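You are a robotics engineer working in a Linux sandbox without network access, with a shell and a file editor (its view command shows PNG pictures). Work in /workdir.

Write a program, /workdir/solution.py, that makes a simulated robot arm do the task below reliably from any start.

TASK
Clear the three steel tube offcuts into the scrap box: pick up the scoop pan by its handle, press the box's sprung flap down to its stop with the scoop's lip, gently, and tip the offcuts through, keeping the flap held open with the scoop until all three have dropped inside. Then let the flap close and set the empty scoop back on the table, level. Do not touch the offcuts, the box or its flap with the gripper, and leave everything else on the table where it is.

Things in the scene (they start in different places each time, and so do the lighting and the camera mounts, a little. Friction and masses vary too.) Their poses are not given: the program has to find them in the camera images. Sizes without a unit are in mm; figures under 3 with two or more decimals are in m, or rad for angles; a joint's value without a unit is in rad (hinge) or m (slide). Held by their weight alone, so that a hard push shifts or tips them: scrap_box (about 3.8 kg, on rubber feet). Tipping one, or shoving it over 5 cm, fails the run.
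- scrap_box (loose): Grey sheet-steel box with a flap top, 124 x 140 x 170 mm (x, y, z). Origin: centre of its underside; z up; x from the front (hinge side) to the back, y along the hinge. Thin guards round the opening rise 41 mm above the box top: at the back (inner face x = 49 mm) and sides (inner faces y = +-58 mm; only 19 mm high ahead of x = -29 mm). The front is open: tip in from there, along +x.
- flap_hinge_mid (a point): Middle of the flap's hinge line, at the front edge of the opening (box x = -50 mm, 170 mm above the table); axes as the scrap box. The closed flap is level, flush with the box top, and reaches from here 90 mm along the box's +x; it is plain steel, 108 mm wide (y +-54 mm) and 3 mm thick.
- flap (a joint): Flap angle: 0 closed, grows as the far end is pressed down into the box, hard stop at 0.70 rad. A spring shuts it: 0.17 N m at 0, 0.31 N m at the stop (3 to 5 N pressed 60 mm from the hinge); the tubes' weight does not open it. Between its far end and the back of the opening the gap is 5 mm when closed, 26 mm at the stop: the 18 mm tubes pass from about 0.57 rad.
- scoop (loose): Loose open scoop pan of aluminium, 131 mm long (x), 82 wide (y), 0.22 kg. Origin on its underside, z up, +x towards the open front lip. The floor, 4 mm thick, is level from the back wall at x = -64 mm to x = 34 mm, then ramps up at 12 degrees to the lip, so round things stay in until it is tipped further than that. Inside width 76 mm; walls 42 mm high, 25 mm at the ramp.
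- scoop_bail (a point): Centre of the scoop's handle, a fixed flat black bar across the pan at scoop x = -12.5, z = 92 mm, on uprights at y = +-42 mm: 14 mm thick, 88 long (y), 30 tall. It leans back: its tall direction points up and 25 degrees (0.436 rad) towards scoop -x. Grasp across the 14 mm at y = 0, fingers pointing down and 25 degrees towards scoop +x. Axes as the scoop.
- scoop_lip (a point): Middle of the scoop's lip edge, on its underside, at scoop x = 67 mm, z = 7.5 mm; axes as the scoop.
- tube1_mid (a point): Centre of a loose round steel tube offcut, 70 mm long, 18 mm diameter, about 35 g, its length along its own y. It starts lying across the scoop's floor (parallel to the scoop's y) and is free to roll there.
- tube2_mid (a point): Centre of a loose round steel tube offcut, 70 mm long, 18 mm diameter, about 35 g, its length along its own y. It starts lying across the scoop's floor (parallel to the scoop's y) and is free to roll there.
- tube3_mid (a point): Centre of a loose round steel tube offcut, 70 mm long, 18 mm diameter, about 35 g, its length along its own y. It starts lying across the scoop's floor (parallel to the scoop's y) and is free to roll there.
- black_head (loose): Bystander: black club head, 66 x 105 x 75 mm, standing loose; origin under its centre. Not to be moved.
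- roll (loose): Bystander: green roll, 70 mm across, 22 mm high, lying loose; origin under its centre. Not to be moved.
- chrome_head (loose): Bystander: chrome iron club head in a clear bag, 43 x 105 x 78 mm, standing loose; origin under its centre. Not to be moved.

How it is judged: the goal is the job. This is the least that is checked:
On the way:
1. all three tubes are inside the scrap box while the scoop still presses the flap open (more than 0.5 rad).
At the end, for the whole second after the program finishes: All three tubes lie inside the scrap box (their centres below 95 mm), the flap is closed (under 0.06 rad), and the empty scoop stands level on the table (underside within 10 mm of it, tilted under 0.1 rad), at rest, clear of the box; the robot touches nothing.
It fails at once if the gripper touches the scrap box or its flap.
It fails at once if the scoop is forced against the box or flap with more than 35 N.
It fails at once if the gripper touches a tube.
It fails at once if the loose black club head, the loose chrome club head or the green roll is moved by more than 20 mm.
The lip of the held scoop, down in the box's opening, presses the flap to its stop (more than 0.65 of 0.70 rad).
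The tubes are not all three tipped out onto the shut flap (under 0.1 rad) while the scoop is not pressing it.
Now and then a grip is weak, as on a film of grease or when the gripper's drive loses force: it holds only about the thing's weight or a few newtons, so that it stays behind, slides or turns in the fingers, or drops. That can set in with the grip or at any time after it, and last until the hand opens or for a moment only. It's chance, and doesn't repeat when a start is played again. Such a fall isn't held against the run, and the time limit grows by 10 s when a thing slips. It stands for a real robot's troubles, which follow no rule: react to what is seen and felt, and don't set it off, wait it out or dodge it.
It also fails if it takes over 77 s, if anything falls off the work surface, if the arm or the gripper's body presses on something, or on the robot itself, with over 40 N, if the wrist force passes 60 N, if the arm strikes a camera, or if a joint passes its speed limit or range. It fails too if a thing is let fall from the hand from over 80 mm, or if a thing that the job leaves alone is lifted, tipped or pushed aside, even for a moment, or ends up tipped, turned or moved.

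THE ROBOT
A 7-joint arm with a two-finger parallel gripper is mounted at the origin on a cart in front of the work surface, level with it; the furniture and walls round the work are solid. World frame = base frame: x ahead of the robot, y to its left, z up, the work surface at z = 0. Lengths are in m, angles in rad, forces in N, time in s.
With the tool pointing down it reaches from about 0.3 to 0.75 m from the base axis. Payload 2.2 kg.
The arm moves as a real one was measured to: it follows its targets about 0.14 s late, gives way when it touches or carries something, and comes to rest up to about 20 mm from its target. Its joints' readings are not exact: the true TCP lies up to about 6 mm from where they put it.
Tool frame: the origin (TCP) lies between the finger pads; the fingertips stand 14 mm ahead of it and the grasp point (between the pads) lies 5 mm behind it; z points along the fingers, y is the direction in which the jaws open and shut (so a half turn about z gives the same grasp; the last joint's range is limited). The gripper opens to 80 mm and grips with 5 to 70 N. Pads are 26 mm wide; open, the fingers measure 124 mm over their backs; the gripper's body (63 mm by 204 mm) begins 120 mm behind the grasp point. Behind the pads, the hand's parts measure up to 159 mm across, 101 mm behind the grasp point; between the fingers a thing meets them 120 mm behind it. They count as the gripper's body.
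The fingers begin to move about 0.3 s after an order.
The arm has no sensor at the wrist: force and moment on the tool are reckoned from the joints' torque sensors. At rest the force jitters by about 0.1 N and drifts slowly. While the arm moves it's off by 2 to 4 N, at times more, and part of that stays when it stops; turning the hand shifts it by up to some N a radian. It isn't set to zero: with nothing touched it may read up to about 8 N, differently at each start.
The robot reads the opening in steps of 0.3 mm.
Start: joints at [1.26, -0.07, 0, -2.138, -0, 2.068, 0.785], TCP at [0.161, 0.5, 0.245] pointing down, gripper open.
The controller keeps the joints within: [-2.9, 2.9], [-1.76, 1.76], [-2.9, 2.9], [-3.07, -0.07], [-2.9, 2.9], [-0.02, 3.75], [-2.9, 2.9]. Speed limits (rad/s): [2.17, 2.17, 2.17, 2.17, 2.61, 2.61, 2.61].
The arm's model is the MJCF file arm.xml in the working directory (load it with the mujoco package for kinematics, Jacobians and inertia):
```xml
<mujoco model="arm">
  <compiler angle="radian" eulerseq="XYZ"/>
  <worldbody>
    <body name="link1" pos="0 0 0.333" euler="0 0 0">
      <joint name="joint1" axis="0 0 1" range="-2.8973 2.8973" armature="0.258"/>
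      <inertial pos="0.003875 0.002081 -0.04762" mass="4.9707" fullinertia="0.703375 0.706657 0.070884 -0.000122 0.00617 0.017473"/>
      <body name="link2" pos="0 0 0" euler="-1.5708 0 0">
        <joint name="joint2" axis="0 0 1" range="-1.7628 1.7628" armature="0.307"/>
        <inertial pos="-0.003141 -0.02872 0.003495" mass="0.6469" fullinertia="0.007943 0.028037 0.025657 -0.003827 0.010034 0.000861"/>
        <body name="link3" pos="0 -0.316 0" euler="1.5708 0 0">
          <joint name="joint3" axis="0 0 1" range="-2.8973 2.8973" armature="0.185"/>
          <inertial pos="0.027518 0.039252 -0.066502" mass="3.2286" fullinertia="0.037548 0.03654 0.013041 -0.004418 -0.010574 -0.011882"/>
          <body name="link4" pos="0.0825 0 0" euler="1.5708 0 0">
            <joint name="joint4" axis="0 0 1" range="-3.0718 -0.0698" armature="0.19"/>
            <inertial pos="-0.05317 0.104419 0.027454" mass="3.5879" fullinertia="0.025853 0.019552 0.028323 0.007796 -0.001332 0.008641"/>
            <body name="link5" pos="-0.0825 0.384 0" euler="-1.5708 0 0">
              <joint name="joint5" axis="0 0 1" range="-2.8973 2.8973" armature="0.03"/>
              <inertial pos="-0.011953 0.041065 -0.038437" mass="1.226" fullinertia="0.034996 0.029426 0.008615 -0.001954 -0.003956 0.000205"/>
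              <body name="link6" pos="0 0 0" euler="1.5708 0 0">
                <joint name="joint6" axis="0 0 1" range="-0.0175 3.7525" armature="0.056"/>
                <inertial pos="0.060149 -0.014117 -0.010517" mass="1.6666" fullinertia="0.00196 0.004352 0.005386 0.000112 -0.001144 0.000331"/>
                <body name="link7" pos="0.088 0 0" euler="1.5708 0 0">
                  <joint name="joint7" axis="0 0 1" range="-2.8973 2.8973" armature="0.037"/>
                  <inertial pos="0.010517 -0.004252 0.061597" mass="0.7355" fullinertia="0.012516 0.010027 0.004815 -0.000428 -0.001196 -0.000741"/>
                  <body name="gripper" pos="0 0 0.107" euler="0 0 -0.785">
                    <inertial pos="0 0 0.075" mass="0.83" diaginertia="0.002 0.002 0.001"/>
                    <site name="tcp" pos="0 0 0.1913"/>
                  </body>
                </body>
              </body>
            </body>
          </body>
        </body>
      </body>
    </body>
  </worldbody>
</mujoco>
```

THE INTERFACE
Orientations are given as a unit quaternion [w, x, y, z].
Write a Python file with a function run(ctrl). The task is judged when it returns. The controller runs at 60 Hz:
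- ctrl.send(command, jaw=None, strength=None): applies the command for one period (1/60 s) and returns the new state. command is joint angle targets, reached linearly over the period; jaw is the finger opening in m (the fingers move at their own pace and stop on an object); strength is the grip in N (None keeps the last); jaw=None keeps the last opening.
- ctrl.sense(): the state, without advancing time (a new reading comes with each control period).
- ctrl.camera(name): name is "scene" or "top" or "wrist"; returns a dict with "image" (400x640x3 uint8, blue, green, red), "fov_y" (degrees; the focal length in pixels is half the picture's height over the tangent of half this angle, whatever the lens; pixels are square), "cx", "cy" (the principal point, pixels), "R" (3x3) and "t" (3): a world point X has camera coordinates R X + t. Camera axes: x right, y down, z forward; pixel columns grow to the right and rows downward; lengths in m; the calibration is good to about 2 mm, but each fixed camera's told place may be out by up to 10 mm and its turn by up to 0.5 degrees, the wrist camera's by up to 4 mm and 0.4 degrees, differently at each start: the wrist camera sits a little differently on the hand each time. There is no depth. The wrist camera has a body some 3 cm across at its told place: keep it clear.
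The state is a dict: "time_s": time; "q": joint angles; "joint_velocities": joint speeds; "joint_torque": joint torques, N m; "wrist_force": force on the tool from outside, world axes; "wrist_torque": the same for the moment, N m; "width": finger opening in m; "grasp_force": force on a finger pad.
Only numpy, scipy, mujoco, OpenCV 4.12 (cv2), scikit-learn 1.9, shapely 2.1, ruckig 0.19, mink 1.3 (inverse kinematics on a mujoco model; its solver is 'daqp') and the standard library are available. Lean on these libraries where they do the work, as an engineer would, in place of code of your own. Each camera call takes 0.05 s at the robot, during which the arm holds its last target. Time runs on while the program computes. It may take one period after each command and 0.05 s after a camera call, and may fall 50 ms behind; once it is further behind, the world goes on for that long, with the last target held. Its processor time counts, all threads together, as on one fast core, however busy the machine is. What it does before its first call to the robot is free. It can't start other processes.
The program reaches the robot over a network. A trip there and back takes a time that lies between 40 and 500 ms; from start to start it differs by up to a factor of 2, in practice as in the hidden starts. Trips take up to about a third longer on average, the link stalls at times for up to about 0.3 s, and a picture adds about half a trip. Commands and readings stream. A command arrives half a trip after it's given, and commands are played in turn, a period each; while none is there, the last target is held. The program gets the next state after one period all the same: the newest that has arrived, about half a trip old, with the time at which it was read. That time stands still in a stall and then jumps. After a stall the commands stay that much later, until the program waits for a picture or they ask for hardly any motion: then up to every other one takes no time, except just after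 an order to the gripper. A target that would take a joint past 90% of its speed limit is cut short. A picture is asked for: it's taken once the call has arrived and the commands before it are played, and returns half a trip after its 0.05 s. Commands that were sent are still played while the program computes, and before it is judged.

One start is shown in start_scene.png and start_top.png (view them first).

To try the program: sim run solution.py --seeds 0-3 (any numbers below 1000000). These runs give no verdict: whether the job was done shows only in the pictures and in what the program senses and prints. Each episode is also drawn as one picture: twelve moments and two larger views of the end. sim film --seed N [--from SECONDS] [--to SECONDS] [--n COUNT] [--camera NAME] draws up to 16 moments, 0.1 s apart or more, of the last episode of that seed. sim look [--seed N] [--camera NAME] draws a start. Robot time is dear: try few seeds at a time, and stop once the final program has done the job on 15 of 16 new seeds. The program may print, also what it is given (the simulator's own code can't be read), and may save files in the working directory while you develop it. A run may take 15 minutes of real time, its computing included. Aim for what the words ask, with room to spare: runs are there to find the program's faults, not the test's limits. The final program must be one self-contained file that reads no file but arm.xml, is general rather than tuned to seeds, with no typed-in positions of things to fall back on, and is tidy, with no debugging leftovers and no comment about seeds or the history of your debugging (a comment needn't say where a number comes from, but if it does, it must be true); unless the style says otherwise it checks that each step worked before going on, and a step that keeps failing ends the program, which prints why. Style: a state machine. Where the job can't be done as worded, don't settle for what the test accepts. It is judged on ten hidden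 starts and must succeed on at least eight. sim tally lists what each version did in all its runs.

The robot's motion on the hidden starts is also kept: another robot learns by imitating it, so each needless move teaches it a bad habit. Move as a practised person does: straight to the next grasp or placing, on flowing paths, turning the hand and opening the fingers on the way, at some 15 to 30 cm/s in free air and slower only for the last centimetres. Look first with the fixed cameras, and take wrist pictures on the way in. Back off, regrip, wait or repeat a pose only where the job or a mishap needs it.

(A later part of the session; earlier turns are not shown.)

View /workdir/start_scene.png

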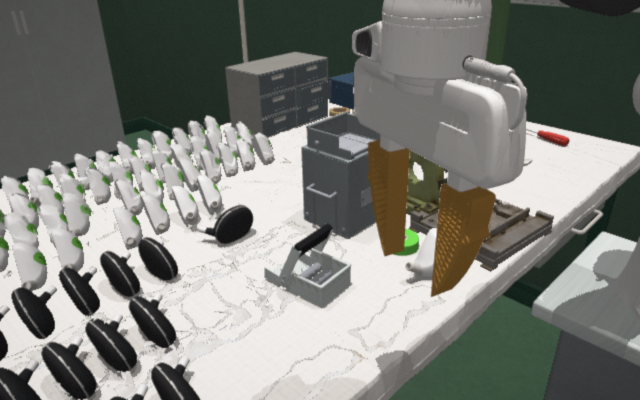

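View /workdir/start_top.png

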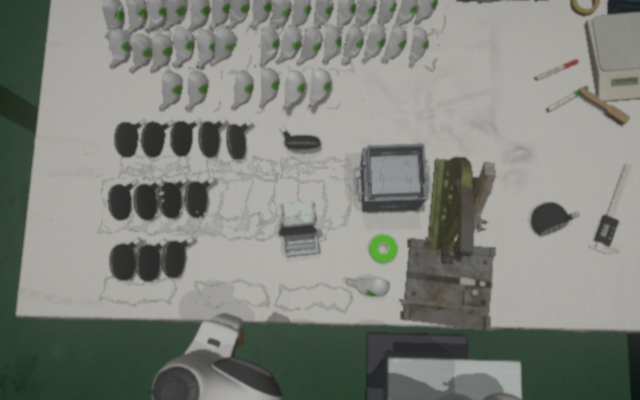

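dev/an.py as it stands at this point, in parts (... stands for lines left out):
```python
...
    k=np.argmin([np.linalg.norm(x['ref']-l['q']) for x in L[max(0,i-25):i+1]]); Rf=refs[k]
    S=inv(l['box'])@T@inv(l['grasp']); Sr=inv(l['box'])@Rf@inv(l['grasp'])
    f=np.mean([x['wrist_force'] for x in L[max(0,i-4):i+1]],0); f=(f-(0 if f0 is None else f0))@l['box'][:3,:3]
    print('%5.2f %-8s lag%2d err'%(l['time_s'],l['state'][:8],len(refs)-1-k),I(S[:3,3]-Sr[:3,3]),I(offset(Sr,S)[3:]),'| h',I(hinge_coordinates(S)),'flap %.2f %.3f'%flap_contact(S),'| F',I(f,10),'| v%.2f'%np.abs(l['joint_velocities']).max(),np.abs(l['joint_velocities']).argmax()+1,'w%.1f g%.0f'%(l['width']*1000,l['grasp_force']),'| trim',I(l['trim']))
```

```bash
cd /workdir; python - <<'E'
s=open('solution.py').read()
s=s.replace("import BSpline","import BSpline, CubicSpline")
s=s.replace("@ pose((0, 0, 0.015))","@ pose((0, 0, 0.02))")
a=s.index('def find_scoop'); 
s=s[:a]+'''def find_scoop(top, scene):
    """Try each black streak as the handle, either way round; keep the best outline with a pale pan."""
    along = np.outer(np.linspace(-0.03, 0.03, 7), (0, 1, 0))

    def merit(result):
        T, match = result
        contrast = 0.0
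        for view in (top, scene):
            pan, bar = (sample(view.grey, view.project(apply(T, centre + along))[None]).mean()
                        for centre in ((LIP + HEEL) / 2, BAR))
            contrast += np.clip((pan - bar) / np.median(top.grey), 0, 0.6)
        return match + 0.1 * contrast

    found = [in_both(SCOOP, flat_pose(*centre, yaw + turn) @ pose((-BAR[0], 0, 0)), top, scene)
             for centre, yaw in black_streaks(top) for turn in (0, np.pi)]
    return max(found, key=merit, default=(None, 0.0))


def flap_profile(box, view):
    """Strength of the edges that run right across the flap, at each mm from its front to the back guard."""
    X, Y = np.meshgrid(np.arange(-0.036, 0.066, 0.001), np.arange(-0.02, 0.025, 0.002))
    uv = view.project(apply(box, np.dstack([X, Y, np.full_like(X, HINGE[2])])))
    shade = cv2.GaussianBlur(np.log(sample(view.grey, uv) + 20), (0, 0), 1)
    return np.abs(np.median(shade[:, 4:] - shade[:, :-4], axis=0))


def profile_change(a, b):
    """The strongest edge that one flap profile has and the other lacks."""
    return max((a - maximum_filter1d(b, 9)).max(), (b - maximum_filter1d(a, 9)).max())


# ---------------------------------------------------------------- the arm

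class Slip(Exception):
    """The grip has weakened or the scoop has left the fingers."""


class Abort(Exception):
    """The job cannot go on."""


class Arm:
    """Follows tool paths, making up for the arm's lag, friction and give."""
    # An approximate model of the arm's servo: springs and dampers at the joints and at the flange.
    STIFFNESS = np.array([40, 30, 50, 25, 35, 25, 10.0])
    DAMPING = np.array([6, 6.5, 4, 5.5, 3.3, 2.4, 1.1])
    FRICTION = np.array([0.7, 0.7, 0.9, 0.6, 1.0, 0.45, 0.3])
    FLANGE_STIFFNESS = np.repeat([250.0, 12.0], 3)
    FLANGE_DAMPING = np.repeat([16.0, 1.6], 3)
    FLANGE = -0.1913
    TRIM_RATE, TRIM_LIMIT = 2.0, 0.08
    JOINT_SPEED = 1.2

    def __init__(self, ctrl):
        self.ctrl = ctrl
        self.model = mujoco.MjModel.from_xml_path("arm.xml")
        self.data = mujoco.MjData(self.model)
        self.config = mink.Configuration(self.model)
        self.reach = mink.FrameTask("tcp", "site", position_cost=1.0, orientation_cost=0.3)
        self.posture = mink.PostureTask(self.model, cost=[0, 0, 0.01, 0, 0, 0, 0], gain=0.0)
        self.posture.set_target(np.zeros(7))
        self.limits = [mink.ConfigurationLimit(self.model, min_distance_from_limits=0.05)]
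        self.state = ctrl.sense()
        self.q = np.array(self.state["q"])
        self.velocity, self.acceleration, self.trim, self.drag = np.zeros((4, 7))
        self.recent = deque([self.q], maxlen=40)
        self.forces = deque([self.state["wrist_force"]], maxlen=6)
        self.grips = deque([0.0], maxlen=4)
        self.jaw = None
        self.load = np.zeros(3)  # the force expected on the scoop, world axes
        self.trimming = True
        self.holding = self.trusted = False  # the scoop is in the fingers; its grip has given no trouble

    def fk(self, q):
        self.data.qpos[:] = q
        mujoco.mj_kinematics(self.model, self.data)
        return pose(self.data.site_xpos[0], self.data.site_xmat[0].reshape(3, 3))

    def ik(self, T, q, iterations=2):
        self.config.update(q)
        self.reach.set_target(mink.SE3.from_matrix(T))
        for _ in range(iterations):
            v = mink.solve_ik(self.config, [self.reach, self.posture], 1.0, "daqp", 1e-6, limits=self.limits)
            self.config.integrate_inplace(v / max(1.0, np.abs(v).max() / 0.3), 1.0)
        return self.config.q

    @property
    def target(self):
        return self.fk(self.q)

    @property
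    def tool(self):
        return self.fk(self.state["q"])

    @property
    def force(self):
        return np.mean(self.forces, axis=0)

    def lead(self):
        """How far ahead of the wanted joint angles the servo's target has to be."""
        tool = self.fk(self.q)
        mujoco.mj_comPos(self.model, self.data)
        mujoco.mj_makeM(self.model, self.data)
        J, J_load, inertia = np.zeros((6, 7)), np.zeros((3, 7)), np.zeros(7)
        hand = self.model.site_bodyid[0]
        mujoco.mj_jac(self.model, self.data, J[:3], J[3:], apply(tool, (0, 0, self.FLANGE)), hand)
        mujoco.mj_jac(self.model, self.data, J_load, None, apply(tool, (0, 0.02, 0.06)), hand)
        mujoco.mj_mulM(self.model, self.data, inertia, self.acceleration)
        torque = (0.7 * inertia + self.DAMPING * self.velocity + J.T * self.FLANGE_DAMPING @ J @ self.velocity
                  + self.FRICTION * self.drag - J_load.T @ self.load)
        return np.linalg.solve(np.diag(self.STIFFNESS) + J.T * self.FLANGE_STIFFNESS @ J, torque)

    def step(self, q):
        """One control period towards the joint angles q."""
        velocity = (q - self.q) / DT
        self.acceleration += 0.3 * ((velocity - self.velocity) / DT - self.acceleration)
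        self.velocity, self.q = velocity, q
        self.drag += (np.sign(velocity) - self.drag) * np.minimum(np.abs(velocity) * DT / 0.004, 0.3)
        self.recent.append(q)
        if self.trimming:
            # Readings come late by an unknown time, so the error is taken from the nearest recent target.
            errors = np.array(self.recent) - self.state["q"]
            error = errors[np.linalg.norm(errors, axis=1).argmin()]
            self.trim = np.clip(self.trim + self.TRIM_RATE * DT * error, -self.TRIM_LIMIT, self.TRIM_LIMIT)
        command = np.clip(q + self.lead() + self.trim, *self.model.jnt_range.T)
        self.state = self.ctrl.send(command, self.jaw, GRIP)
        self.forces.append(self.state["wrist_force"])
        self.grips.append(self.state["grasp_force"])
        if self.holding and self.state["width"] < 0.006:
            self.holding = self.trusted = False
            raise Slip
        if self.trusted and max(self.grips) < 0.4 * GRIP:
            self.trusted = False
            raise Slip

    def hold(self, seconds, until=lambda: False):
        for _ in range(round(seconds / DT)):
            self.step(self.q)
            if until():
                return True
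        return False

    def brake(self):
        velocity = self.velocity
        if np.abs(velocity).max() > 0.02:
            for share in np.linspace(0.9, 0, 10):
                self.step(self.q + share * velocity * DT)

    def follow(self, path, speed, gently=0.0, each=lambda left: False):
        """Move the tool along path(0..1), slowing over the last centimetres by the factor 1 + gently.

        `each` is called every period with the seconds left; a true answer stops the move and is returned.
        """
        poses, qs = np.array([path(u) for u in np.linspace(0, 1, 36)]), [self.q]
        for T in poses[1:]:
            qs.append(self.ik(T, qs[-1]))
        if np.linalg.norm(self.fk(qs[-1])[:3, 3] - poses[-1, :3, 3]) > 0.005:
            raise Abort("a pose is out of the arm's reach")
        lengths = np.linalg.norm(np.diff(poses[:, :3, 3], axis=0), axis=1)
        remaining = np.cumsum(lengths[::-1])[::-1] - lengths / 2
        paces = np.c_[lengths / speed * (1 + gently * np.exp(-remaining / 0.015)),
                      np.diff(qs, axis=0) / self.JOINT_SPEED]
        track = CubicSpline(np.r_[0, np.cumsum(np.linalg.norm(paces, 4, axis=1) + 1e-4)], qs)
        request, timing = ruckig.InputParameter(1), ruckig.Trajectory(1)
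        request.target_position = [track.x[-1]]
        request.max_velocity, request.max_acceleration, request.max_jerk = [1.0], [2.6], [12.0]
        ruckig.Ruckig(1).calculate(request, timing)
        for t in np.arange(DT, timing.duration + DT, DT):
            self.step(track(timing.at_time(min(t, timing.duration))[0][0]))
            if each(timing.duration - t):
                self.brake()
                return True
        return False

    def move(self, poses, speed, **options):
        return self.follow(curve(self.target, *poses), speed, **options)

    def view(self, camera):
        shot = self.ctrl.camera(camera)
        self.state = self.ctrl.sense()
        return View(shot)


# ---------------------------------------------------------------- the job

class Job:
    """Each state is a method that returns the next state, or None when the job is over."""
    BEFORE_BOX = (-0.05, 0.04, -0.04)  # hinge coordinates of the waypoint from which the box is viewed
    MATCH = 0.28  # the least edge match that counts as seeing a thing
    FORCE_LIMIT = 24.0

    def __init__(self, ctrl):
        self.arm = Arm(ctrl)
        self.lookout = self.arm.target  # where the arm hides nothing from the fixed cameras
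        self.box = self.scoop = None  # the scoop's pose is that of its place on the table
        self.grasp = GRASP  # the tool in the scoop's frame
        self.bare_force = self.bare_flap = self.failure = None
        self.tipped = self.pressed = self.emptied = False
        self.tries = Counter()

    def run(self):
        state = self.survey
        while state:
            print(f"{self.arm.state['time_s']:5.1f} s  {state.__name__}")
            try:
                state = state()
            except Slip:
                state = self.slipped
            except Abort as reason:
                if self.failure or not self.arm.holding:
                    self.failure = self.failure or reason
                    break
                self.failure, state = reason, self.put_back
        print(f"Stopped: {self.failure}." if self.failure else "Done.")

    def attempt(self, what, limit):
        self.tries[what] += 1
        if self.tries[what] > limit:
            raise Abort(f"could not {what} in {limit} tries")

    # Geometry and loads

    @property
    def weight(self):
        return np.array([0, 0, -SCOOP_WEIGHT - (0 if self.tipped else TUBES_WEIGHT)])

    def scoop_in_box(self, tool):
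        return inv(self.box) @ tool @ inv(self.grasp)

    def tool_at(self, coordinates):
        return self.box @ at_hinge(*coordinates) @ self.grasp

    def hinge_path(self, *waypoints):
        """A path in hinge coordinates; any sideways offset of the start fades out early on."""
        start = self.arm.target
        track = spline([hinge_coordinates(self.scoop_in_box(start)), *waypoints])
        rest = offset(self.tool_at(track(0)), start)
        return lambda u: nudge(self.tool_at(track(u)), rest * max(0.0, 1 - u / 0.25) ** 2)

    def route(self, tool):
        """Waypoints that keep the scoop clear of the box, from `tool` to above the scoop's place."""
        near, home = inv(self.box) @ tool, inv(self.box) @ self.scoop @ self.grasp
        near[1, 3], home[2, 3] = home[1, 3], near[2, 3]
        return [self.box @ near, self.box @ home]

    def steepest_tilt(self):
        """The tilt at which the lip alone bears on the open flap, or as near to it as the arm reaches."""
        q = self.arm.ik(self.tool_at(at_stop(np.radians(44))), self.arm.q, 10)
        for tilt in np.radians(np.arange(45, 56.1, 0.5)):
            q = self.arm.ik(self.tool_at(at_stop(tilt)), q)
            if q[3] > -0.76:  # the elbow is nearly straight
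                break
        return tilt

    def spring_force(self, angle, lever):
        return np.interp(angle, (0, 0.1, FLAP_STOP), (0, 0.19, 0.31)) / lever

    def bear_flap(self, lever):
        """Feed the flap spring's force forward, and return the flap's angle on the planned path."""
        angle = flap_angle(self.scoop_in_box(self.arm.target))
        self.arm.load = self.weight + self.spring_force(angle, lever) * self.box[:3, :3] @ flap_normal(angle)
        return angle

    def too_hard(self):
        return np.linalg.norm(self.arm.force - self.bare_force) > self.FORCE_LIMIT

    def grasp_holds(self, view):
        """Whether the scoop still lies in the fingers as it did; if not, note how it lies now."""
        tool = self.arm.tool
        expected = tool @ inv(self.grasp)
        held, held_match = locate(SCOOP, expected, (0.001, 0.002, 0.001, 0.004, 0.004, 0.004), view, 6, about=GRASP)
        slides = [(0, 0, z, 0, a, 0) for z in (-0.012, 0, 0.012, 0.024) for a in (-0.15, 0, 0.15)]
        print("   held", np.round(offset(self.grasp, inv(held) @ tool) * 1000, 1), round(held_match, 2))  #D
        moved, moved_match = locate(SCOOP, expected, (0.02, 0.003, 0.02, 0.005, 0.2, 0.005), view, 30, slides, GRASP)
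        print("   moved", np.round(offset(self.grasp, inv(moved) @ tool) * 1000, 1), round(moved_match, 2))  #D
        shift = np.linalg.norm(apply(moved, [LIP, BAR]) - apply(expected, [LIP, BAR]), axis=1).max()
        if shift > 0.007 and moved_match > max(held_match + 0.04, self.MATCH):
            self.grasp = inv(moved) @ tool
        elif held_match > self.MATCH:
            self.grasp = inv(held) @ tool
            return True
        self.arm.trusted = False
        return False

    # States

    def survey(self):
        self.attempt("find the scoop and the box", 5)
        top, scene = self.arm.view("top"), self.arm.view("scene")
        box, box_match = find_box(top, scene)
        scoop, scoop_match = find_scoop(top, scene)
        print("   ", box[:2, 3], yaw_of(box), box_match, scoop[:2, 3], yaw_of(scoop), scoop_match)  #D
        if min(box_match, scoop_match) < self.MATCH:
            return self.survey
        self.box, self.scoop = box, scoop
        return self.approach

    def approach(self):
        self.arm.jaw = JAW_OPEN
        hover = self.scoop @ GRASP @ STAND_OFF
        self.arm.move([hover @ pose((0, 0, -0.05)), hover], 0.3)
        return self.sight_scoop

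    def sight_scoop(self):
        scoop, match = locate(SCOOP, self.scoop, (0.02, 0.02, 0.004, 0.01, 0.01, 0.1),
                              self.arm.view("wrist"), 44, yaws(-0.05, 0, 0.05))
        print("   scoop", np.round(offset(self.scoop, scoop) * 1000, 1), round(match, 2))  #D
        if match < self.MATCH:
            return self.stand_clear
        self.scoop = levelled(scoop)
        return None if self.emptied else self.grip

    def grip(self):
        self.attempt("get a firm grip on the handle", 5)
        arm, goal = self.arm, self.scoop @ GRASP

        def close_on_arrival(left):
            if left < 0.25:
                arm.jaw = 0.0

        arm.move([goal @ pose((0, 0, -0.045)), goal], 0.16, each=close_on_arrival)
        arm.hold(0.6, until=lambda: arm.state["width"] < 0.035)
        arm.trimming = False
        firm = arm.hold(1.2, until=lambda: min(arm.grips) > 0.7 * GRIP)
        if not (firm and 0.008 < arm.state["width"] < 0.018):
            return self.let_go
        # The jaws centre and square the bar; in their own plane it stays as it stood.
        self.grasp = nudge(GRASP, offset(goal, arm.tool) * (1, 0, 1, 0, 1, 0))
        arm.holding = arm.trusted = arm.trimming = True
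        return self.carry

    def carry(self):
        goal = self.tool_at(self.BEFORE_BOX)
        self.arm.load = self.weight
        self.arm.move([*reversed(self.route(goal)), goal], 0.27)
        return self.sight_box

    def sight_box(self):
        arm = self.arm
        view = arm.view("wrist")
        if not self.grasp_holds(view):
            return self.put_back
        box, match = locate(BOX, self.box, (0.02, 0.02, 0.004, 0.01, 0.01, 0.05), view, 40,
                            yaws(-0.025, 0.025), cover=[(SCOOP, arm.tool @ inv(self.grasp))])
        print("   box", np.round(offset(self.box, box) * 1000, 1), round(match, 2))  #D
        if match < self.MATCH:
            self.attempt("see the box from close by", 2)
            return self.sight_box
        self.box = levelled(box)
        if not self.tipped:
            self.bare_flap = flap_profile(box, view)
        return self.tip

    def tip(self):
        """Bring the scoop in over the hinge and tip it, pressing the flap down ahead of the tubes."""
        self.attempt("get the tubes through the flap", 4)
        arm = self.arm
        past, above, tilt = end = at_stop(self.steepest_tilt())
        print("   end", np.round(end, 4), np.degrees(end[2]))  #D
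        if self.tipped:  # tubes may lie on the flap, so the lip lands near the hinge
            way_in = [(-0.025, 0.035, 0.1), (-0.004, 0.012, 0.4), (0.002, 0.007, 0.7)]
        else:
            way_in = [(0.02, 0.03, -0.04), (0.041, 0.005, -0.03), (0.041, 0.002, 0.2), (0.03, 0.007, 0.55)]
        self.bare_force, self.pressed = arm.force, False

        def each(left):
            arm.trimming = self.bear_flap(0.05) < 0.55
            self.tipped |= hinge_coordinates(self.scoop_in_box(arm.target))[2] > 0.1
            return self.too_hard()

        blocked = arm.follow(self.hinge_path(*way_in, (past, above + 0.006, tilt), end), 0.15, 1.0, each)
        return self.withdraw if blocked else self.press

    def press(self):
        """Lean on the flap a little harder than its spring does, and hold it while the tubes drop."""
        arm = self.arm
        normal = self.box[:3, :3] @ flap_normal(FLAP_STOP)
        past, _, tilt = hinge_coordinates(self.scoop_in_box(arm.target))
        lever = past if tilt < FLAP_STOP + RAMP + 0.02 else past + LIP[0] - HEEL[0]
        wanted = self.spring_force(FLAP_STOP, lever) + 4.0

        def overshoot():
            return (arm.target[:3, 3] - arm.tool[:3, 3]) @ normal

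        for force in np.linspace((arm.load - self.weight) @ normal, wanted, 30):
            arm.load = self.weight + force * normal
            arm.step(arm.q)
            if overshoot() > 0.008 or self.too_hard():
                break
        arm.hold(0.6)
        steady = self.grasp_holds(arm.view("wrist"))
        felt = (arm.force - self.bare_force) @ normal
        print("   press", round(wanted, 1), np.round(felt, 1), round(overshoot() * 1000, 1), np.round(hinge_coordinates(self.scoop_in_box(arm.tool)), 4))  #D
        self.pressed = steady and overshoot() > -0.005 and felt > self.spring_force(FLAP_STOP, 0.06)
        return self.withdraw

    def withdraw(self):
        """Lift and level the scoop, letting the flap follow it shut."""
        arm = self.arm
        past, above, tilt = hinge_coordinates(self.scoop_in_box(arm.target))

        def each(left):
            arm.trimming = self.bear_flap(0.06) < 0.55

        arm.follow(self.hinge_path((past - 0.003, above + 0.012, 0.75 * tilt),
                                   (min(past, 0.005), 0.04, 0.2 * tilt), self.BEFORE_BOX), 0.22, each=each)
        return self.inspect

    def inspect(self):
        """The tubes are through if the flap was at its stop and now looks as bare as it did at first."""
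        view = self.arm.view("wrist")
        steady = self.grasp_holds(view)
        box, _ = locate(BOX, self.box, (0.004, 0.004, 0.004, 0.01, 0.01, 0.01), view, 12,
                        cover=[(SCOOP, self.arm.tool @ inv(self.grasp))])
        self.box = levelled(box)
        change = profile_change(self.bare_flap, flap_profile(box, view))
        print("   change", round(change, 2), self.pressed)  #D
        self.emptied = self.pressed and change < 0.2
        return self.tip if steady and self.arm.trusted and not self.emptied else self.put_back

    def put_back(self):
        """Set the scoop down where it stood."""
        arm = self.arm
        if hinge_coordinates(self.scoop_in_box(arm.target))[0] > -0.04 and self.at_box():
            arm.follow(self.hinge_path((0.005, 0.04, 0.1), self.BEFORE_BOX), 0.22)
        arm.trimming, arm.load = True, self.weight
        arm.move([*self.route(arm.target), self.scoop @ self.grasp], 0.27, gently=2.0)
        arm.holding = arm.trusted = arm.trimming = False
        return self.let_go

    def at_box(self):
        return abs(self.scoop_in_box(self.arm.target)[1, 3]) < 0.03

    def let_go(self):
        arm = self.arm
        arm.jaw, arm.load = JAW_OPEN, np.zeros(3)
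        arm.hold(1.5, until=lambda: arm.state["width"] > 0.022)
        arm.trimming = True
        arm.move([arm.target @ STAND_OFF], 0.2)
        return None if self.failure else self.sight_scoop

    def slipped(self):
        self.arm.brake()
        return self.put_back if self.arm.holding else self.stand_clear

    def stand_clear(self):
        arm = self.arm
        arm.jaw, arm.load, arm.trimming = JAW_OPEN, np.zeros(3), True
        above = arm.target @ STAND_OFF
        arm.move([above, pose(np.r_[self.lookout[:2, 3], above[2, 3]], self.lookout[:3, :3]), self.lookout], 0.3)
        return self.survey


def run(ctrl):
    Job(ctrl).run()
'''
s=s.replace("from scipy.spatial","from scipy.ndimage import maximum_filter1d\nfrom scipy.spatial")
a=s.index('def flap_contact'); b=s.index('def flap_normal')
s=s[:a]+'''def at_stop(tilt):
    """Hinge coordinates at which the scoop, at this tilt, has the flap at its stop and clears the hinge."""
    slope = np.tan(tilt - FLAP_STOP)
    past = max(0.026, 0.005 / slope)
    return past, max(past * slope, (past + LIP[0] - HEEL[0]) * slope - LIP[2]), tilt


def flap_angle(S):
    """How far the scoop, at S in the box's frame, presses the flap down."""
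    x, _, z = (apply(S, [HEEL, LIP]) - HINGE).T
    return np.arctan2(-z, x)[x > 0.01].max(initial=0.0)


'''+s[b:]
s=s.replace("HINGE = np","RAMP = np.arctan2(LIP[2], LIP[0] - HEEL[0])\nHINGE = np",1)
open('solution.py','w').write(s)
s=open('dev/an.py').read().replace("'flap %.2f %.3f'%flap_contact(S)","'flap %.2f'%flap_angle(S)")
open('dev/an.py','w').write(s)
E
bash go.sh 2; python dev/an.py 1 8
```

```text
seed 2: ran (19.37 s, 0.42 s of it while the program computed)
  peaks (forces smoothed over 0.04 s; joint_speed as a share of its limit): {'wrist_N': 6.6, 'joint_speed': 0.53}
  printed:
      0.0 s  survey
        [0.57634809 0.15902855] -0.16357349938048382 0.5076309640412837 [0.49745185 0.43016167] -0.24193555202972453 0.45979891983887505
      0.4 s  approach
      2.3 s  sight_scoop
       scoop [ 9.8 -9.5  1.4 -0.3  1.5 -1.3] 0.47
      2.5 s  grip
      4.3 s  carry
      6.5 s  sight_box
       held [ 0.6 -1.2  0.1  0.3  0.6  0. ] 0.45
       moved [ 1.2 -1.6  1.2  0.5 -7.5 -0.2] 0.49
       box [  8.6 -12.5   2.3   0.6  -1.1 -20. ] 0.63
      6.7 s  tip
       end [0.026  0.0093 0.9774] 56.0
      9.7 s  press
       held [ 0.1 -1.2 -0.1  0.8 -0.   0. ] 0.41
       moved [ 0.4 -0.7 -1.7  0.5 -2.6 -0. ] 0.41
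       press 9.3 9.2 3.2 [0.0249 0.0059 0.9922]
     11.0 s  withdraw
     13.4 s  inspect
       held [ 0.4  0.5  0.2 -0.4 -0.   0.2] 0.43
       moved [-0.3  0.7  2.   0.4  5.2  0.4] 0.45
       change 0.01 True
     13.7 s  put_back
     16.0 s  let_go
     17.6 s  sight_scoop
       scoop [-0.2 -0.6  0.6 -0.1  1.5 -8.4] 0.5
    Done.
    /workdir/data/r1.pkl
seed 2 drawn, picture: /workdir/pics/film_11_2.png
1 run
 0.57 approach lag 0 err    0    0    0    0    0    0 | h -402 -196  440 flap 0.00 | F   -1   -2  -17 | v0.00 4 w80.6 g0 | trim    0    0    0    0    0    0    0
 0.71 approach lag 8 err    0    0    0    0    0    0 | h -402 -196  440 flap 0.00 | F    0    1  -18 | v0.00 4 w80.6 g0 | trim    0    0    0    0    0    0    0
 0.84 approach lag13 err    0    0    0    0    0   -1 | h -402 -196  440 flap 0.00 | F   -4    0  -16 | v0.03 1 w80.6 g0 | trim    0    0    0    0    0    0    0
 0.97 approach lag 9 err    0   -2    0   -2   -2   -3 | h -393 -185  421 flap 0.00 | F  -25   -2  -10 | v0.26 5 w80.3 g0 | trim    0    0    0    0    0    0    0
 1.11 approach lag 8 err    0   -1    0   -3   -1   -1 | h -369 -163  382 flap 0.00 | F  -21  -11    0 | v0.42 5 w70.4 g0 | trim    0    1    0    0    1    1   -1
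 1.24 approach lag 8 err    1   -1   -2   -3   -1    1 | h -334 -139  328 flap 0.00 | F  -17    0   -2 | v0.48 5 w57.3 g0 | trim    0    1    0    1    2    2   -1
 1.38 approach lag 8 err    0   -1   -3   -2    1    2 | h -297 -118  272 flap 0.00 | F  -10   -5  -13 | v0.53 5 w50.6 g0 | trim    1    0    0    2    1    1    0
 1.50 approach lag 8 err   -4   -1   -2   -1    5    3 | h -261 -101  219 flap 0.00 | F  -10   -9  -19 | v0.55 5 w50.1 g0 | trim    1    0   -1    3    1   -1    0
 1.64 approach lag 8 err   -2    0   -1    0    1    5 | h -219  -86  160 flap 0.00 | F  -15   -5   -9 | v0.57 5 w50.1 g0 | trim    1    0   -1    5    0   -3    1
 1.77 approach lag 8 err   -2    1    0    0    1    9 | h -178  -78  106 flap 0.00 | F  -22   -4  -16 | v0.58 5 w50.1 g0 | trim    1    1   -2    7    1   -4    1
 1.91 approach lag 8 err   -1    1    1    1    0    7 | h -139  -77   55 flap 0.00 | F  -12   -6   -7 | v0.60 5 w50.1 g0 | trim    1    1   -3    7    0   -5    3
 2.03 approach lag 8 err    0    1    2    2    0    3 | h -109  -84   19 flap 0.00 | F   -5    0   -8 | v0.45 5 w50.1 g0 | trim    2    2   -4    7    1   -5    5
 2.17 approach lag 6 err    2    1    1    1    0    0 | h  -90  -97    1 flap 0.00 | F   -6   -8  -10 | v0.23 2 w50.1 g0 | trim    3    2   -4    6    0   -5    6
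 2.52 grip     lag 0 err    4    0   -2   -1    0   -3 | h  -87 -104    0 flap 0.00 | F  -16    0   -2 | v0.00 2 w50.1 g0 | trim    4    1   -4    4    0   -5    7
 2.65 grip     lag 0 err    3    0   -1   -1    0   -3 | h  -87 -104    0 flap 0.00 | F  -16    0    5 | v0.00 4 w50.1 g0 | trim    5   -2   -4    2    0   -5    7
 2.78 grip     lag 5 err    2    1    0   -1    0   -3 | h  -86 -104    0 flap 0.00 | F  -15    2    6 | v0.01 3 w50.1 g0 | trim    5   -3   -3    0   -1   -4    7
 2.92 grip     lag10 err    4   -1   -1   -3   -2   -4 | h  -84 -105   -2 flap 0.00 | F  -23    6    2 | v0.08 6 w50.1 g0 | trim    5   -5   -2   -2   -1   -4    8
 3.06 grip     lag 9 err    3    0    1   -3   -3   -3 | h  -77 -114   -3 flap 0.00 | F  -17   -2    3 | v0.22 6 w50.1 g0 | trim    5   -7   -2   -5   -1   -2    8
 3.18 grip     lag 9 err    2    0    1   -2   -3   -2 | h  -67 -129   -3 flap 0.00 | F   -5   -3    5 | v0.29 6 w50.1 g0 | trim    5   -9   -1   -7    0   -1    8
 3.33 grip     lag 8 err    0   -1    0    0    0    0 | h  -58 -149    0 flap 0.00 | F   -1   -8    3 | v0.25 2 w50.1 g0 | trim    4   -9    0   -8    0    0    8
 3.45 grip     lag 8 err   -1   -1   -1    1    2    1 | h  -53 -162    2 flap 0.00 | F    4   -4   -4 | v0.18 2 w50.1 g0 | trim    4   -9    1   -7    0   -2    8
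 3.58 grip     lag 9 err   -1   -1   -2    1    2    1 | h  -50 -169    2 flap 0.00 | F    1  -11    1 | v0.06 2 w50.1 g0 | trim    3   -8    1   -5    0   -3    8
 3.72 grip     lag15 err   -1   -1   -1    1    1    1 | h  -49 -169    1 flap 0.00 | F   -1  -11    9 | v0.01 4 w50.1 g0 | trim    3   -7    2   -3    0   -5    7
 3.86 grip     lag23 err   -1   -1   -1    1    1    1 | h  -49 -169    1 flap 0.00 | F   -3  -10   10 | v0.00 5 w47.7 g0 | trim    3   -7    3   -1    0   -6    7
 3.99 grip     lag25 err   -1   -1    0    1    1    0 | h  -49 -169    1 flap 0.00 | F   -3  -10    9 | v0.00 6 w35.8 g0 | trim    3   -7    3    0    1   -8    7
 4.12 grip     lag25 err   -1   -1    0    2    1    0 | h  -49 -169    1 flap 0.00 | F   -1  -12    9 | v0.01 4 w22.7 g0 | trim    3   -7    3    1    1   -8    7
 4.26 grip     lag25 err   -1   -1    0    2    0    0 | h  -49 -169    0 flap 0.00 | F   -7   -9    6 | v0.01 4 w11.6 g65 | trim    3   -7    3    1    1   -8    7
 4.39 carry    lag 1 err   -1   -1    0    2    0    0 | h  -49 -169    0 flap 0.00 | F   -5  -14    9 | v0.00 4 w11.6 g65 | trim    2   -6    4    1    1   -9    6
 4.52 carry    lag 9 err    0    0    1    3   -1    0 | h  -48 -168   -1 flap 0.00 | F   -2  -11  -25 | v0.03 4 w11.6 g65 | trim    2   -5    4    3    1  -10    6
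 4.66 carry    lag15 err    2    3    4    8   -5    0 | h  -47 -165   -5 flap 0.00 | F   -2   -7  -42 | v0.08 6 w11.6 g65 | trim    2   -4    5    3    1  -11    6
 4.79 carry    lag11 err    4    1    3    4   -4   -3 | h  -46 -152   -4 flap 0.00 | F    7   -1  -71 | v0.32 7 w11.6 g65 | trim    2   -3    6    2    1  -11    6
 4.92 carry    lag 9 err    4   -1   -1   -2   -2   -4 | h  -46 -124   -3 flap 0.00 | F    8   -5  -70 | v0.46 2 w11.6 g65 | trim    2   -4    6    0    1  -11    6
 5.06 carry    lag 9 err    1   -1    0   -4   -1   -2 | h  -48  -88   -3 flap 0.00 | F   -2    4  -68 | v0.52 2 w11.6 g65 | trim    2   -6    7   -2    1  -10    6
 5.19 carry    lag 8 err   -1    0   -3   -5    0   -2 | h  -50  -51   -6 flap 0.00 | F   -1   -2  -54 | v0.50 2 w11.6 g65 | trim    1   -7    8   -3    1   -8    6
 5.33 carry    lag 9 err   -1    1    2   -5   -1    0 | h  -50  -16  -12 flap 0.00 | F   -5    9  -54 | v0.55 2 w11.6 g65 | trim   -1   -7    9   -4    2   -7    5
 5.46 carry    lag10 err   -2   -1    5   -5   -3    4 | h  -50   14  -21 flap 0.00 | F   -9   26  -41 | v0.76 2 w11.6 g65 | trim   -4   -8   10   -6    2   -3    5
 5.59 carry    lag 9 err   -1   -1    3   -7   -1   -1 | h  -50   31  -28 flap 0.00 | F  -13   20  -34 | v0.81 2 w11.6 g65 | trim   -6   -6   11   -7    2    1    6
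 5.72 carry    lag 8 err    0    0    1   -2   -1   -2 | h  -48   37  -33 flap 0.00 | F   -1    5  -37 | v0.78 4 w11.6 g65 | trim   -8   -4   12   -7    2    4    6
 5.85 carry    lag 9 err    1   -2    0    1   -3   -1 | h  -47   38  -39 flap 0.00 | F   -7    6  -36 | v0.70 4 w11.6 g65 | trim   -8   -4   12   -7    2    4    5
 5.99 carry    lag 8 err    2    1   -1    3   -3   -1 | h  -48   38  -41 flap 0.00 | F  -12   13  -44 | v0.62 4 w11.6 g65 | trim   -8   -4   13   -6    4    2    5
 6.12 carry    lag 8 err    2    1   -2    3   -2    0 | h  -48   38  -42 flap 0.00 | F   -5   14  -47 | v0.59 2 w11.6 g65 | trim   -7   -5   13   -6    5    0    3
 6.25 carry    lag 8 err    1    1   -1    2   -2    0 | h  -48   39  -42 flap 0.00 | F    4   -2  -47 | v0.45 2 w11.6 g65 | trim   -7   -6   13   -6    6   -2    3
 6.39 carry    lag 6 err    1    0   -1    0   -1    0 | h  -49   39  -41 flap 0.00 | F    4  -12  -52 | v0.21 7 w11.6 g65 | trim   -6   -7   13   -5    7   -4    3
 6.82 tip      lag 0 err    0   -1   -2    0    0    0 | h  -58   37  -40 flap 0.00 | F   -1   -7    0 | v0.00 3 w11.6 g65 | trim   -5   -8   13   -5    7   -5    2
 6.94 tip      lag 2 err   -1   -1   -1    0    0    0 | h  -58   37  -40 flap 0.00 | F    0   -2    1 | v0.00 7 w11.6 g65 | trim   -4   -8   12   -4    7   -6    2
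 7.08 tip      lag10 err    0   -1   -1    0    0    0 | h  -57   37  -40 flap 0.00 | F   -2   -2    0 | v0.02 6 w11.6 g65 | trim   -4   -7   12   -3    7   -7    2
 7.22 tip      lag12 err    0   -1    0    2   -2    0 | h  -54   38  -42 flap 0.00 | F  -18   -1    2 | v0.12 1 w11.6 g65 | trim   -3   -7   12   -1    7   -8    2
 7.35 tip      lag11 err    1   -1    1    4   -4    1 | h  -41   38  -44 flap 0.00 | F  -29   -6    4 | v0.31 2 w11.6 g65 | trim   -1   -5   11    0    6  -10    3
 7.48 tip      lag10 err    1    0    2    4   -5    1 | h  -22   37  -44 flap 0.00 | F  -16   -3    5 | v0.45 2 w11.6 g65 | trim    0   -4   11    1    6  -11    4
 7.62 tip      lag 9 err    0    1    2    2   -4    1 | h   -1   32  -41 flap 0.00 | F  -13  -11   12 | v0.47 2 w11.6 g65 | trim    1   -2   10    1    5  -11    5
 7.74 tip      lag 9 err   -1    2    1    2   -2    2 | h   16   25  -34 flap 0.00 | F   -5  -10    2 | v0.46 2 w11.6 g65 | trim    1   -2    9    1    5  -11    5
 7.88 tip      lag 9 err    0    3    0    2    0    1 | h   32   15  -12 flap 0.00 | F  -10   -8   10 | v0.52 2 w11.6 g65 | trim    1   -3    8    0    5  -11    5
 8.02 tip      lag 9 err   -1    4   -2    5    5    4 | h   38    4   64 flap 0.00 | F    0  -15    4 | v1.01 5 w11.6 g65 | trim    0   -3    7    0    4  -12    4
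 8.15 tip      lag 8 err   -1    5    1    3   -3    7 | h   39    4  168 flap 0.07 | F   -5   -5   50 | v1.02 6 w11.6 g65 | trim    0   -3    6    1    3  -15    3
 8.28 tip      lag 8 err   -3    3    0    0   -4    6 | h   35    3  271 flap 0.19 | F    2   -2   57 | v1.00 6 w11.6 g65 | trim    0   -3    5    1    2  -15    4
 8.42 tip      lag 8 err   -3    3   -3    0    4    4 | h   34    1  381 flap 0.34 | F   21    0   57 | v0.98 6 w11.6 g65 | trim   -1   -3    3    2    2  -15    4
 8.55 tip      lag 8 err   -2    2   -4   -1    4    2 | h   34    2  477 flap 0.41 | F   27   -5   60 | v1.01 4 w11.6 g65 | trim   -1   -4    2    2    1  -15    4
 8.68 tip      lag 8 err   -1    2   -4   -1    0    1 | h   32    4  562 flap 0.45 | F   20  -10   44 | v0.99 4 w11.6 g65 | trim   -1   -6    2    2    0  -16    4
 8.81 tip      lag 9 err   -2    1   -5   -2   12   -1 | h   31    3  649 flap 0.54 | F   28  -11   34 | v1.01 4 w11.6 g65 | trim   -1   -8    1    3    0  -17    3
 8.95 tip      lag 8 err   -2    1   -5   -2    7   -1 | h   31    5  732 flap 0.57 | F   35    0   31 | v1.05 4 w11.6 g65 | trim   -1  -10    0    3    0  -17    3
 9.08 tip      lag 8 err   -2    0   -4   -2    5   -1 | h   29    8  801 flap 0.56 | F   26   -1   31 | v1.06 4 w11.6 g65 | trim   -1  -11    0    4    0  -18    3
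 9.21 tip      lag 9 err   -2    0   -2   -2    7   -1 | h   28   10  860 flap 0.59 | F   27  -11   29 | v1.07 4 w11.6 g65 | trim   -1  -12    0    4    0  -18    3
 9.34 tip      lag 9 err   -1   -1    0   -2    6    0 | h   26   11  914 flap 0.61 | F   33   -9   29 | v1.02 4 w11.6 g65 | trim   -1  -12    0    4    0  -18    3
 9.47 tip      lag 8 err   -2   -1    0   -4    3    3 | h   25   11  955 flap 0.65 | F   33   -8   36 | v0.75 4 w11.6 g65 | trim   -1  -12    0    4    0  -18    3
 9.62 tip      lag 0 err   -1   -2    1   -6    2    4 | h   25    9  979 flap 0.70 | F   37  -11   41 | v0.16 4 w11.6 g65 | trim   -1  -12    0    4    0  -18    3
 9.75 press    lag 4 err   -2   -2    1   -7    9    3 | h   24    8  986 flap 0.73 | F   43   -7   41 | v0.01 6 w11.6 g65 | trim   -1  -12    0    4    0  -18    3
 9.88 press    lag12 err   -3   -2    1   -7    9    3 | h   24    8  986 flap 0.73 | F   44   -7   41 | v0.00 7 w11.6 g65 | trim   -1  -12    0    4    0  -18    3
10.02 press    lag20 err   -3   -2    1   -7   10    3 | h   24    7  988 flap 0.73 | F   47   -7   40 | v0.01 6 w11.6 g65 | trim   -1  -12    0    4    0  -18    3
10.15 press    lag25 err   -4   -2    0   -8   14    3 | h   24    6  991 flap 0.75 | F   52   -7   38 | v0.02 2 w11.6 g65 | trim   -1  -12    0    4    0  -18    3
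10.28 press    lag25 err   -4   -2    0   -8   15    3 | h   24    5  993 flap 0.77 | F   67  -10   69 | v0.00 5 w11.6 g65 | trim   -1  -12    0    4    0  -18    3
10.42 press    lag25 err   -4   -2    0   -8   16    3 | h   24    5  993 flap 0.77 | F   67   -9   68 | v0.00 7 w11.6 g65 | trim   -1  -12    0    4    0  -18    3
10.55 press    lag25 err   -4   -2    0   -8   16    3 | h   24    5  993 flap 0.77 | F   69  -11   66 | v0.00 3 w11.6 g65 | trim   -1  -12    0    4    0  -18    3
10.68 press    lag25 err   -4   -2    0   -8   16    3 | h   24    5  993 flap 0.77 | F   68  -11   66 | v0.00 1 w11.6 g65 | trim   -1  -12    0    4    0  -18    3
11.07 withdraw lag25 err   -4   -2    0   -8   16    3 | h   25    6  992 flap 0.76 | F   68  -10   67 | v0.00 1 w11.6 g65 | trim   -1  -12    0    4    0  -18    3
11.22 withdraw lag25 err   -4   -2    0   -8   15    3 | h   25    6  992 flap 0.76 | F   67  -10   64 | v0.03 4 w11.6 g65 | trim   -1  -12    0    4    0  -18    3
11.35 withdraw lag25 err   -3   -2    1   -7   13    3 | h   25    7  989 flap 0.74 | F   47  -10   33 | v0.05 4 w11.6 g65 | trim   -1  -12    0    4    0  -18    3
11.48 withdraw lag13 err   -3   -2    2   -2    7    3 | h   24    9  977 flap 0.70 | F   37  -21   28 | v0.48 4 w11.6 g65 | trim   -1  -12    0    4    0  -18    3
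11.62 withdraw lag11 err   -2   -2    2    1    5    0 | h   24   11  943 flap 0.62 | F   35   -7   12 | v0.91 4 w11.6 g65 | trim   -1  -11    0    4   -1  -17    3
11.75 withdraw lag10 err   -2   -2    2   -3    2   -3 | h   22   14  884 flap 0.51 | F   46  -14   14 | v1.13 4 w11.6 g65 | trim    0  -10    0    5   -1  -15    3
11.88 withdraw lag10 err   -2   -2    2   -7    0    0 | h   21   17  815 flap 0.38 | F   45   -8   21 | v1.12 4 w11.6 g65 | trim    0   -9    0    5    1  -13    3
12.01 withdraw lag10 err   -1   -2    2   -7   -3    1 | h   19   20  739 flap 0.25 | F   39  -10   23 | v1.07 4 w11.6 g65 | trim   -1   -8    0    5    2  -12    4
12.15 withdraw lag 9 err    0   -2    0   -4    0    0 | h   18   23  654 flap 0.11 | F   33   -6    7 | v1.04 4 w11.6 g65 | trim   -1   -7    0    6    3  -11    4
12.28 withdraw lag 9 err    1   -2    1   -1    2   -1 | h   15   27  574 flap 0.00 | F   30  -10   -5 | v1.00 4 w11.6 g65 | trim    0   -6    0    7    4  -11    4
12.42 withdraw lag 9 err    2   -1    4    2   -6   -1 | h   10   33  480 flap 0.00 | F   28  -10    4 | v1.01 4 w11.6 g65 | trim    0   -6    0    5    5  -10    5
12.55 withdraw lag 9 err    2    0    5    4   -8   -2 | h    4   37  391 flap 0.00 | F   27  -13    1 | v1.03 4 w11.6 g65 | trim    0   -5    0    4    5  -10    4
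12.68 withdraw lag 9 err    1    0    5    4   -8   -2 | h   -3   39  303 flap 0.00 | F   19  -17   15 | v1.02 4 w11.6 g65 | trim    0   -3    0    3    6   -9    3
12.82 withdraw lag 9 err    1    0    3    3   -7   -3 | h  -11   40  216 flap 0.00 | F   20   -6   13 | v0.99 4 w11.6 g65 | trim    0   -1    0    3    6   -9    2
12.95 withdraw lag 9 err    0    0    2    2   -5   -3 | h  -20   40  132 flap 0.00 | F   21  -11   16 | v0.92 4 w11.6 g65 | trim   -1    0    1    3    7   -8    1
13.08 withdraw lag 8 err    1    0    1    1    5   -3 | h  -31   40   56 flap 0.00 | F   19   -4   11 | v0.80 7 w11.6 g65 | trim   -1    1    2    3    8   -8   -1
13.22 withdraw lag 8 err    0    0   -1    0    4   -2 | h  -42   39    1 flap 0.00 | F    1  -13   18 | v0.56 7 w11.6 g65 | trim   -2    0    3    1    7   -7    0
13.34 withdraw lag 9 err   -1   -1   -2   -1    4   -2 | h  -49   38  -25 flap 0.00 | F    4   -6   19 | v0.25 7 w11.6 g65 | trim   -3   -1    4    1    7   -7   -1
13.76 put_back lag12 err   -1    0   -3   -2    4    0 | h  -51   36  -33 flap 0.00 | F    9  -17   20 | v0.00 3 w11.6 g65 | trim   -4   -2    5    2    7   -7   -1
13.89 put_back lag20 err   -1    0   -3   -2    4    1 | h  -51   36  -33 flap 0.00 | F   13  -17   20 | v0.00 3 w11.6 g65 | trim   -4   -3    5    2    7   -7   -1
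14.02 put_back lag25 err   -1    1   -2   -2    5    2 | h  -51   37  -34 flap 0.00 | F   12  -23   14 | v0.07 7 w11.6 g65 | trim   -5   -4    5    2    7   -7   -2
14.16 put_back lag11 err   -1    2    0    3    0    3 | h  -51   39  -40 flap 0.00 | F   10  -33   13 | v0.31 7 w11.6 g65 | trim   -5   -5    4    2    6   -7   -2
14.29 put_back lag10 err    0    2    2    3   -2    1 | h  -51   42  -42 flap 0.00 | F    5  -30    9 | v0.51 2 w11.6 g65 | trim   -6   -5    4    2    6   -8   -2
14.42 put_back lag10 err    0    2    3    3   -2   -1 | h  -50   42  -40 flap 0.00 | F    6  -25   21 | v0.68 2 w11.6 g65 | trim   -6   -4    4    2    6   -7   -2
14.56 put_back lag 9 err    2    1    2    1    0   -2 | h  -48   40  -37 flap 0.00 | F    2  -18   17 | v0.69 2 w11.6 g65 | trim   -6   -4    4    0    5   -6   -2
14.69 put_back lag 8 err    3   -4    1    0    1   -3 | h  -47   37  -33 flap 0.00 | F   10  -18   16 | v0.68 4 w11.6 g65 | trim   -6   -5    4   -2    4   -5    0
14.82 put_back lag 8 err    4   -5    1   -1    1   -3 | h  -47   33  -29 flap 0.00 | F   -3  -21   15 | v0.70 4 w11.6 g65 | trim   -3   -4    5   -2    3   -6    2
14.96 put_back lag 9 err    4    0    0   -1    1   -3 | h  -49   24  -24 flap 0.00 | F    5  -17   23 | v0.71 2 w11.6 g65 | trim   -1   -4    5   -2    3   -6    5
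15.09 put_back lag 8 err    2   -1    4    0    0   -2 | h  -53    6  -16 flap 0.00 | F   -6   -3   39 | v0.71 2 w11.6 g65 | trim    1   -4    5   -4    2   -5    6
15.22 put_back lag 9 err    1    3    0    0    0   -2 | h  -56  -27   -9 flap 0.00 | F    0    3   35 | v0.54 2 w11.6 g65 | trim    1   -6    4   -7    1   -3    7
15.36 put_back lag 8 err   -1    4    3    1   -1    1 | h  -57  -63   -6 flap 0.00 | F    6    3   27 | v0.46 2 w11.6 g65 | trim    2   -7    3  -10    0   -1    7
15.49 put_back lag 8 err   -1    4    3    2   -1    2 | h  -58  -99   -3 flap 0.00 | F    2    2   42 | v0.45 6 w11.6 g65 | trim    1   -8    1  -13    0    1    7
15.62 put_back lag 9 err   -1    2    0    2    0    2 | h  -58 -132   -1 flap 0.00 | F   -1   -3   25 | v0.41 2 w11.6 g65 | trim    1   -8    0  -14    0    2    6
15.76 put_back lag 7 err   -1   -1    0    1    3    1 | h  -58 -160    3 flap 0.00 | F    4  -13    9 | v0.25 2 w11.6 g65 | trim    2   -7   -2  -14    1    2    6
15.89 put_back lag 6 err   -1   -2   -1    0    4    1 | h  -58 -171    4 flap 0.00 | F  -13   -6   49 | v0.13 5 w11.6 g65 | trim    4   -7   -3  -12    1    1    6
16.02 put_back lag10 err    0   -1    0    2    2    1 | h  -57 -171    2 flap 0.00 | F   -6    1   27 | v0.00 1 w11.6 g65 | trim    6   -6   -5  -11    1    0    7
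16.16 let_go   lag18 err   -1   -1    0    2    2    1 | h  -57 -171    2 flap 0.00 | F   -7    1   35 | v0.00 1 w11.6 g65 | trim    6   -6   -5  -11    1    0    7
16.29 let_go   lag25 err   -1   -1    0    1    2    0 | h  -57 -171    2 flap 0.00 | F  -10   -3   82 | v0.01 7 w11.6 g65 | trim    6   -6   -5  -11    1    0    7
16.43 let_go   lag25 err   -1   -1    1    1    2    0 | h  -57 -171    2 flap 0.00 | F   -8   -3   78 | v0.00 3 w11.6 g65 | trim    6   -6   -5  -11    1    0    7
16.56 let_go   lag25 err   -1   -1    0    0    3    0 | h  -58 -172    3 flap 0.00 | F    1    0   60 | v0.03 2 w19.5 g0 | trim    6   -6   -5  -11    1    0    7
16.68 let_go   lag25 err   -2   -2   -2   -3    4    0 | h  -58 -174    4 flap 0.00 | F   -2    1   52 | v0.03 2 w31.4 g0 | trim    8   -6   -6  -10    1    0    7
16.79 let_go   lag25 err   -2   -3   -4   -4    5    0 | h  -58 -175    6 flap 0.00 | F    3   -6   47 | v0.01 2 w42.2 g0 | trim   10   -6   -7   -8    2    0    7
16.96 let_go   lag25 err   -2   -3   -3   -3    5    0 | h  -58 -174    5 flap 0.00 | F    3   -7   45 | v0.02 2 w49.8 g0 | trim   11   -7   -9   -7    2   -1    7
17.09 let_go   lag22 err   -1   -1   -1    0    3    2 | h  -58 -172    3 flap 0.00 | F    5  -11   24 | v0.07 2 w50.1 g0 | trim   13   -6  -11   -5    2   -1    7
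17.22 let_go   lag20 err   -2    0   -1    0    4   -3 | h  -64 -163    4 flap 0.00 | F   10  -10   12 | v0.25 2 w50.1 g0 | trim   15   -6  -12   -4    2   -1    7
17.36 let_go   lag18 err   -4    1   -2   -3    4   -4 | h  -75 -144    4 flap 0.00 | F    7   -6   24 | v0.36 2 w50.1 g0 | trim   15   -7  -14   -5    2    0    6
17.49 let_go   lag17 err   -4    1   -1   -3    3   -4 | h  -85 -124    3 flap 0.00 | F   11   -9   17 | v0.31 2 w50.1 g0 | trim   15   -8  -15   -5    1    1    4
```

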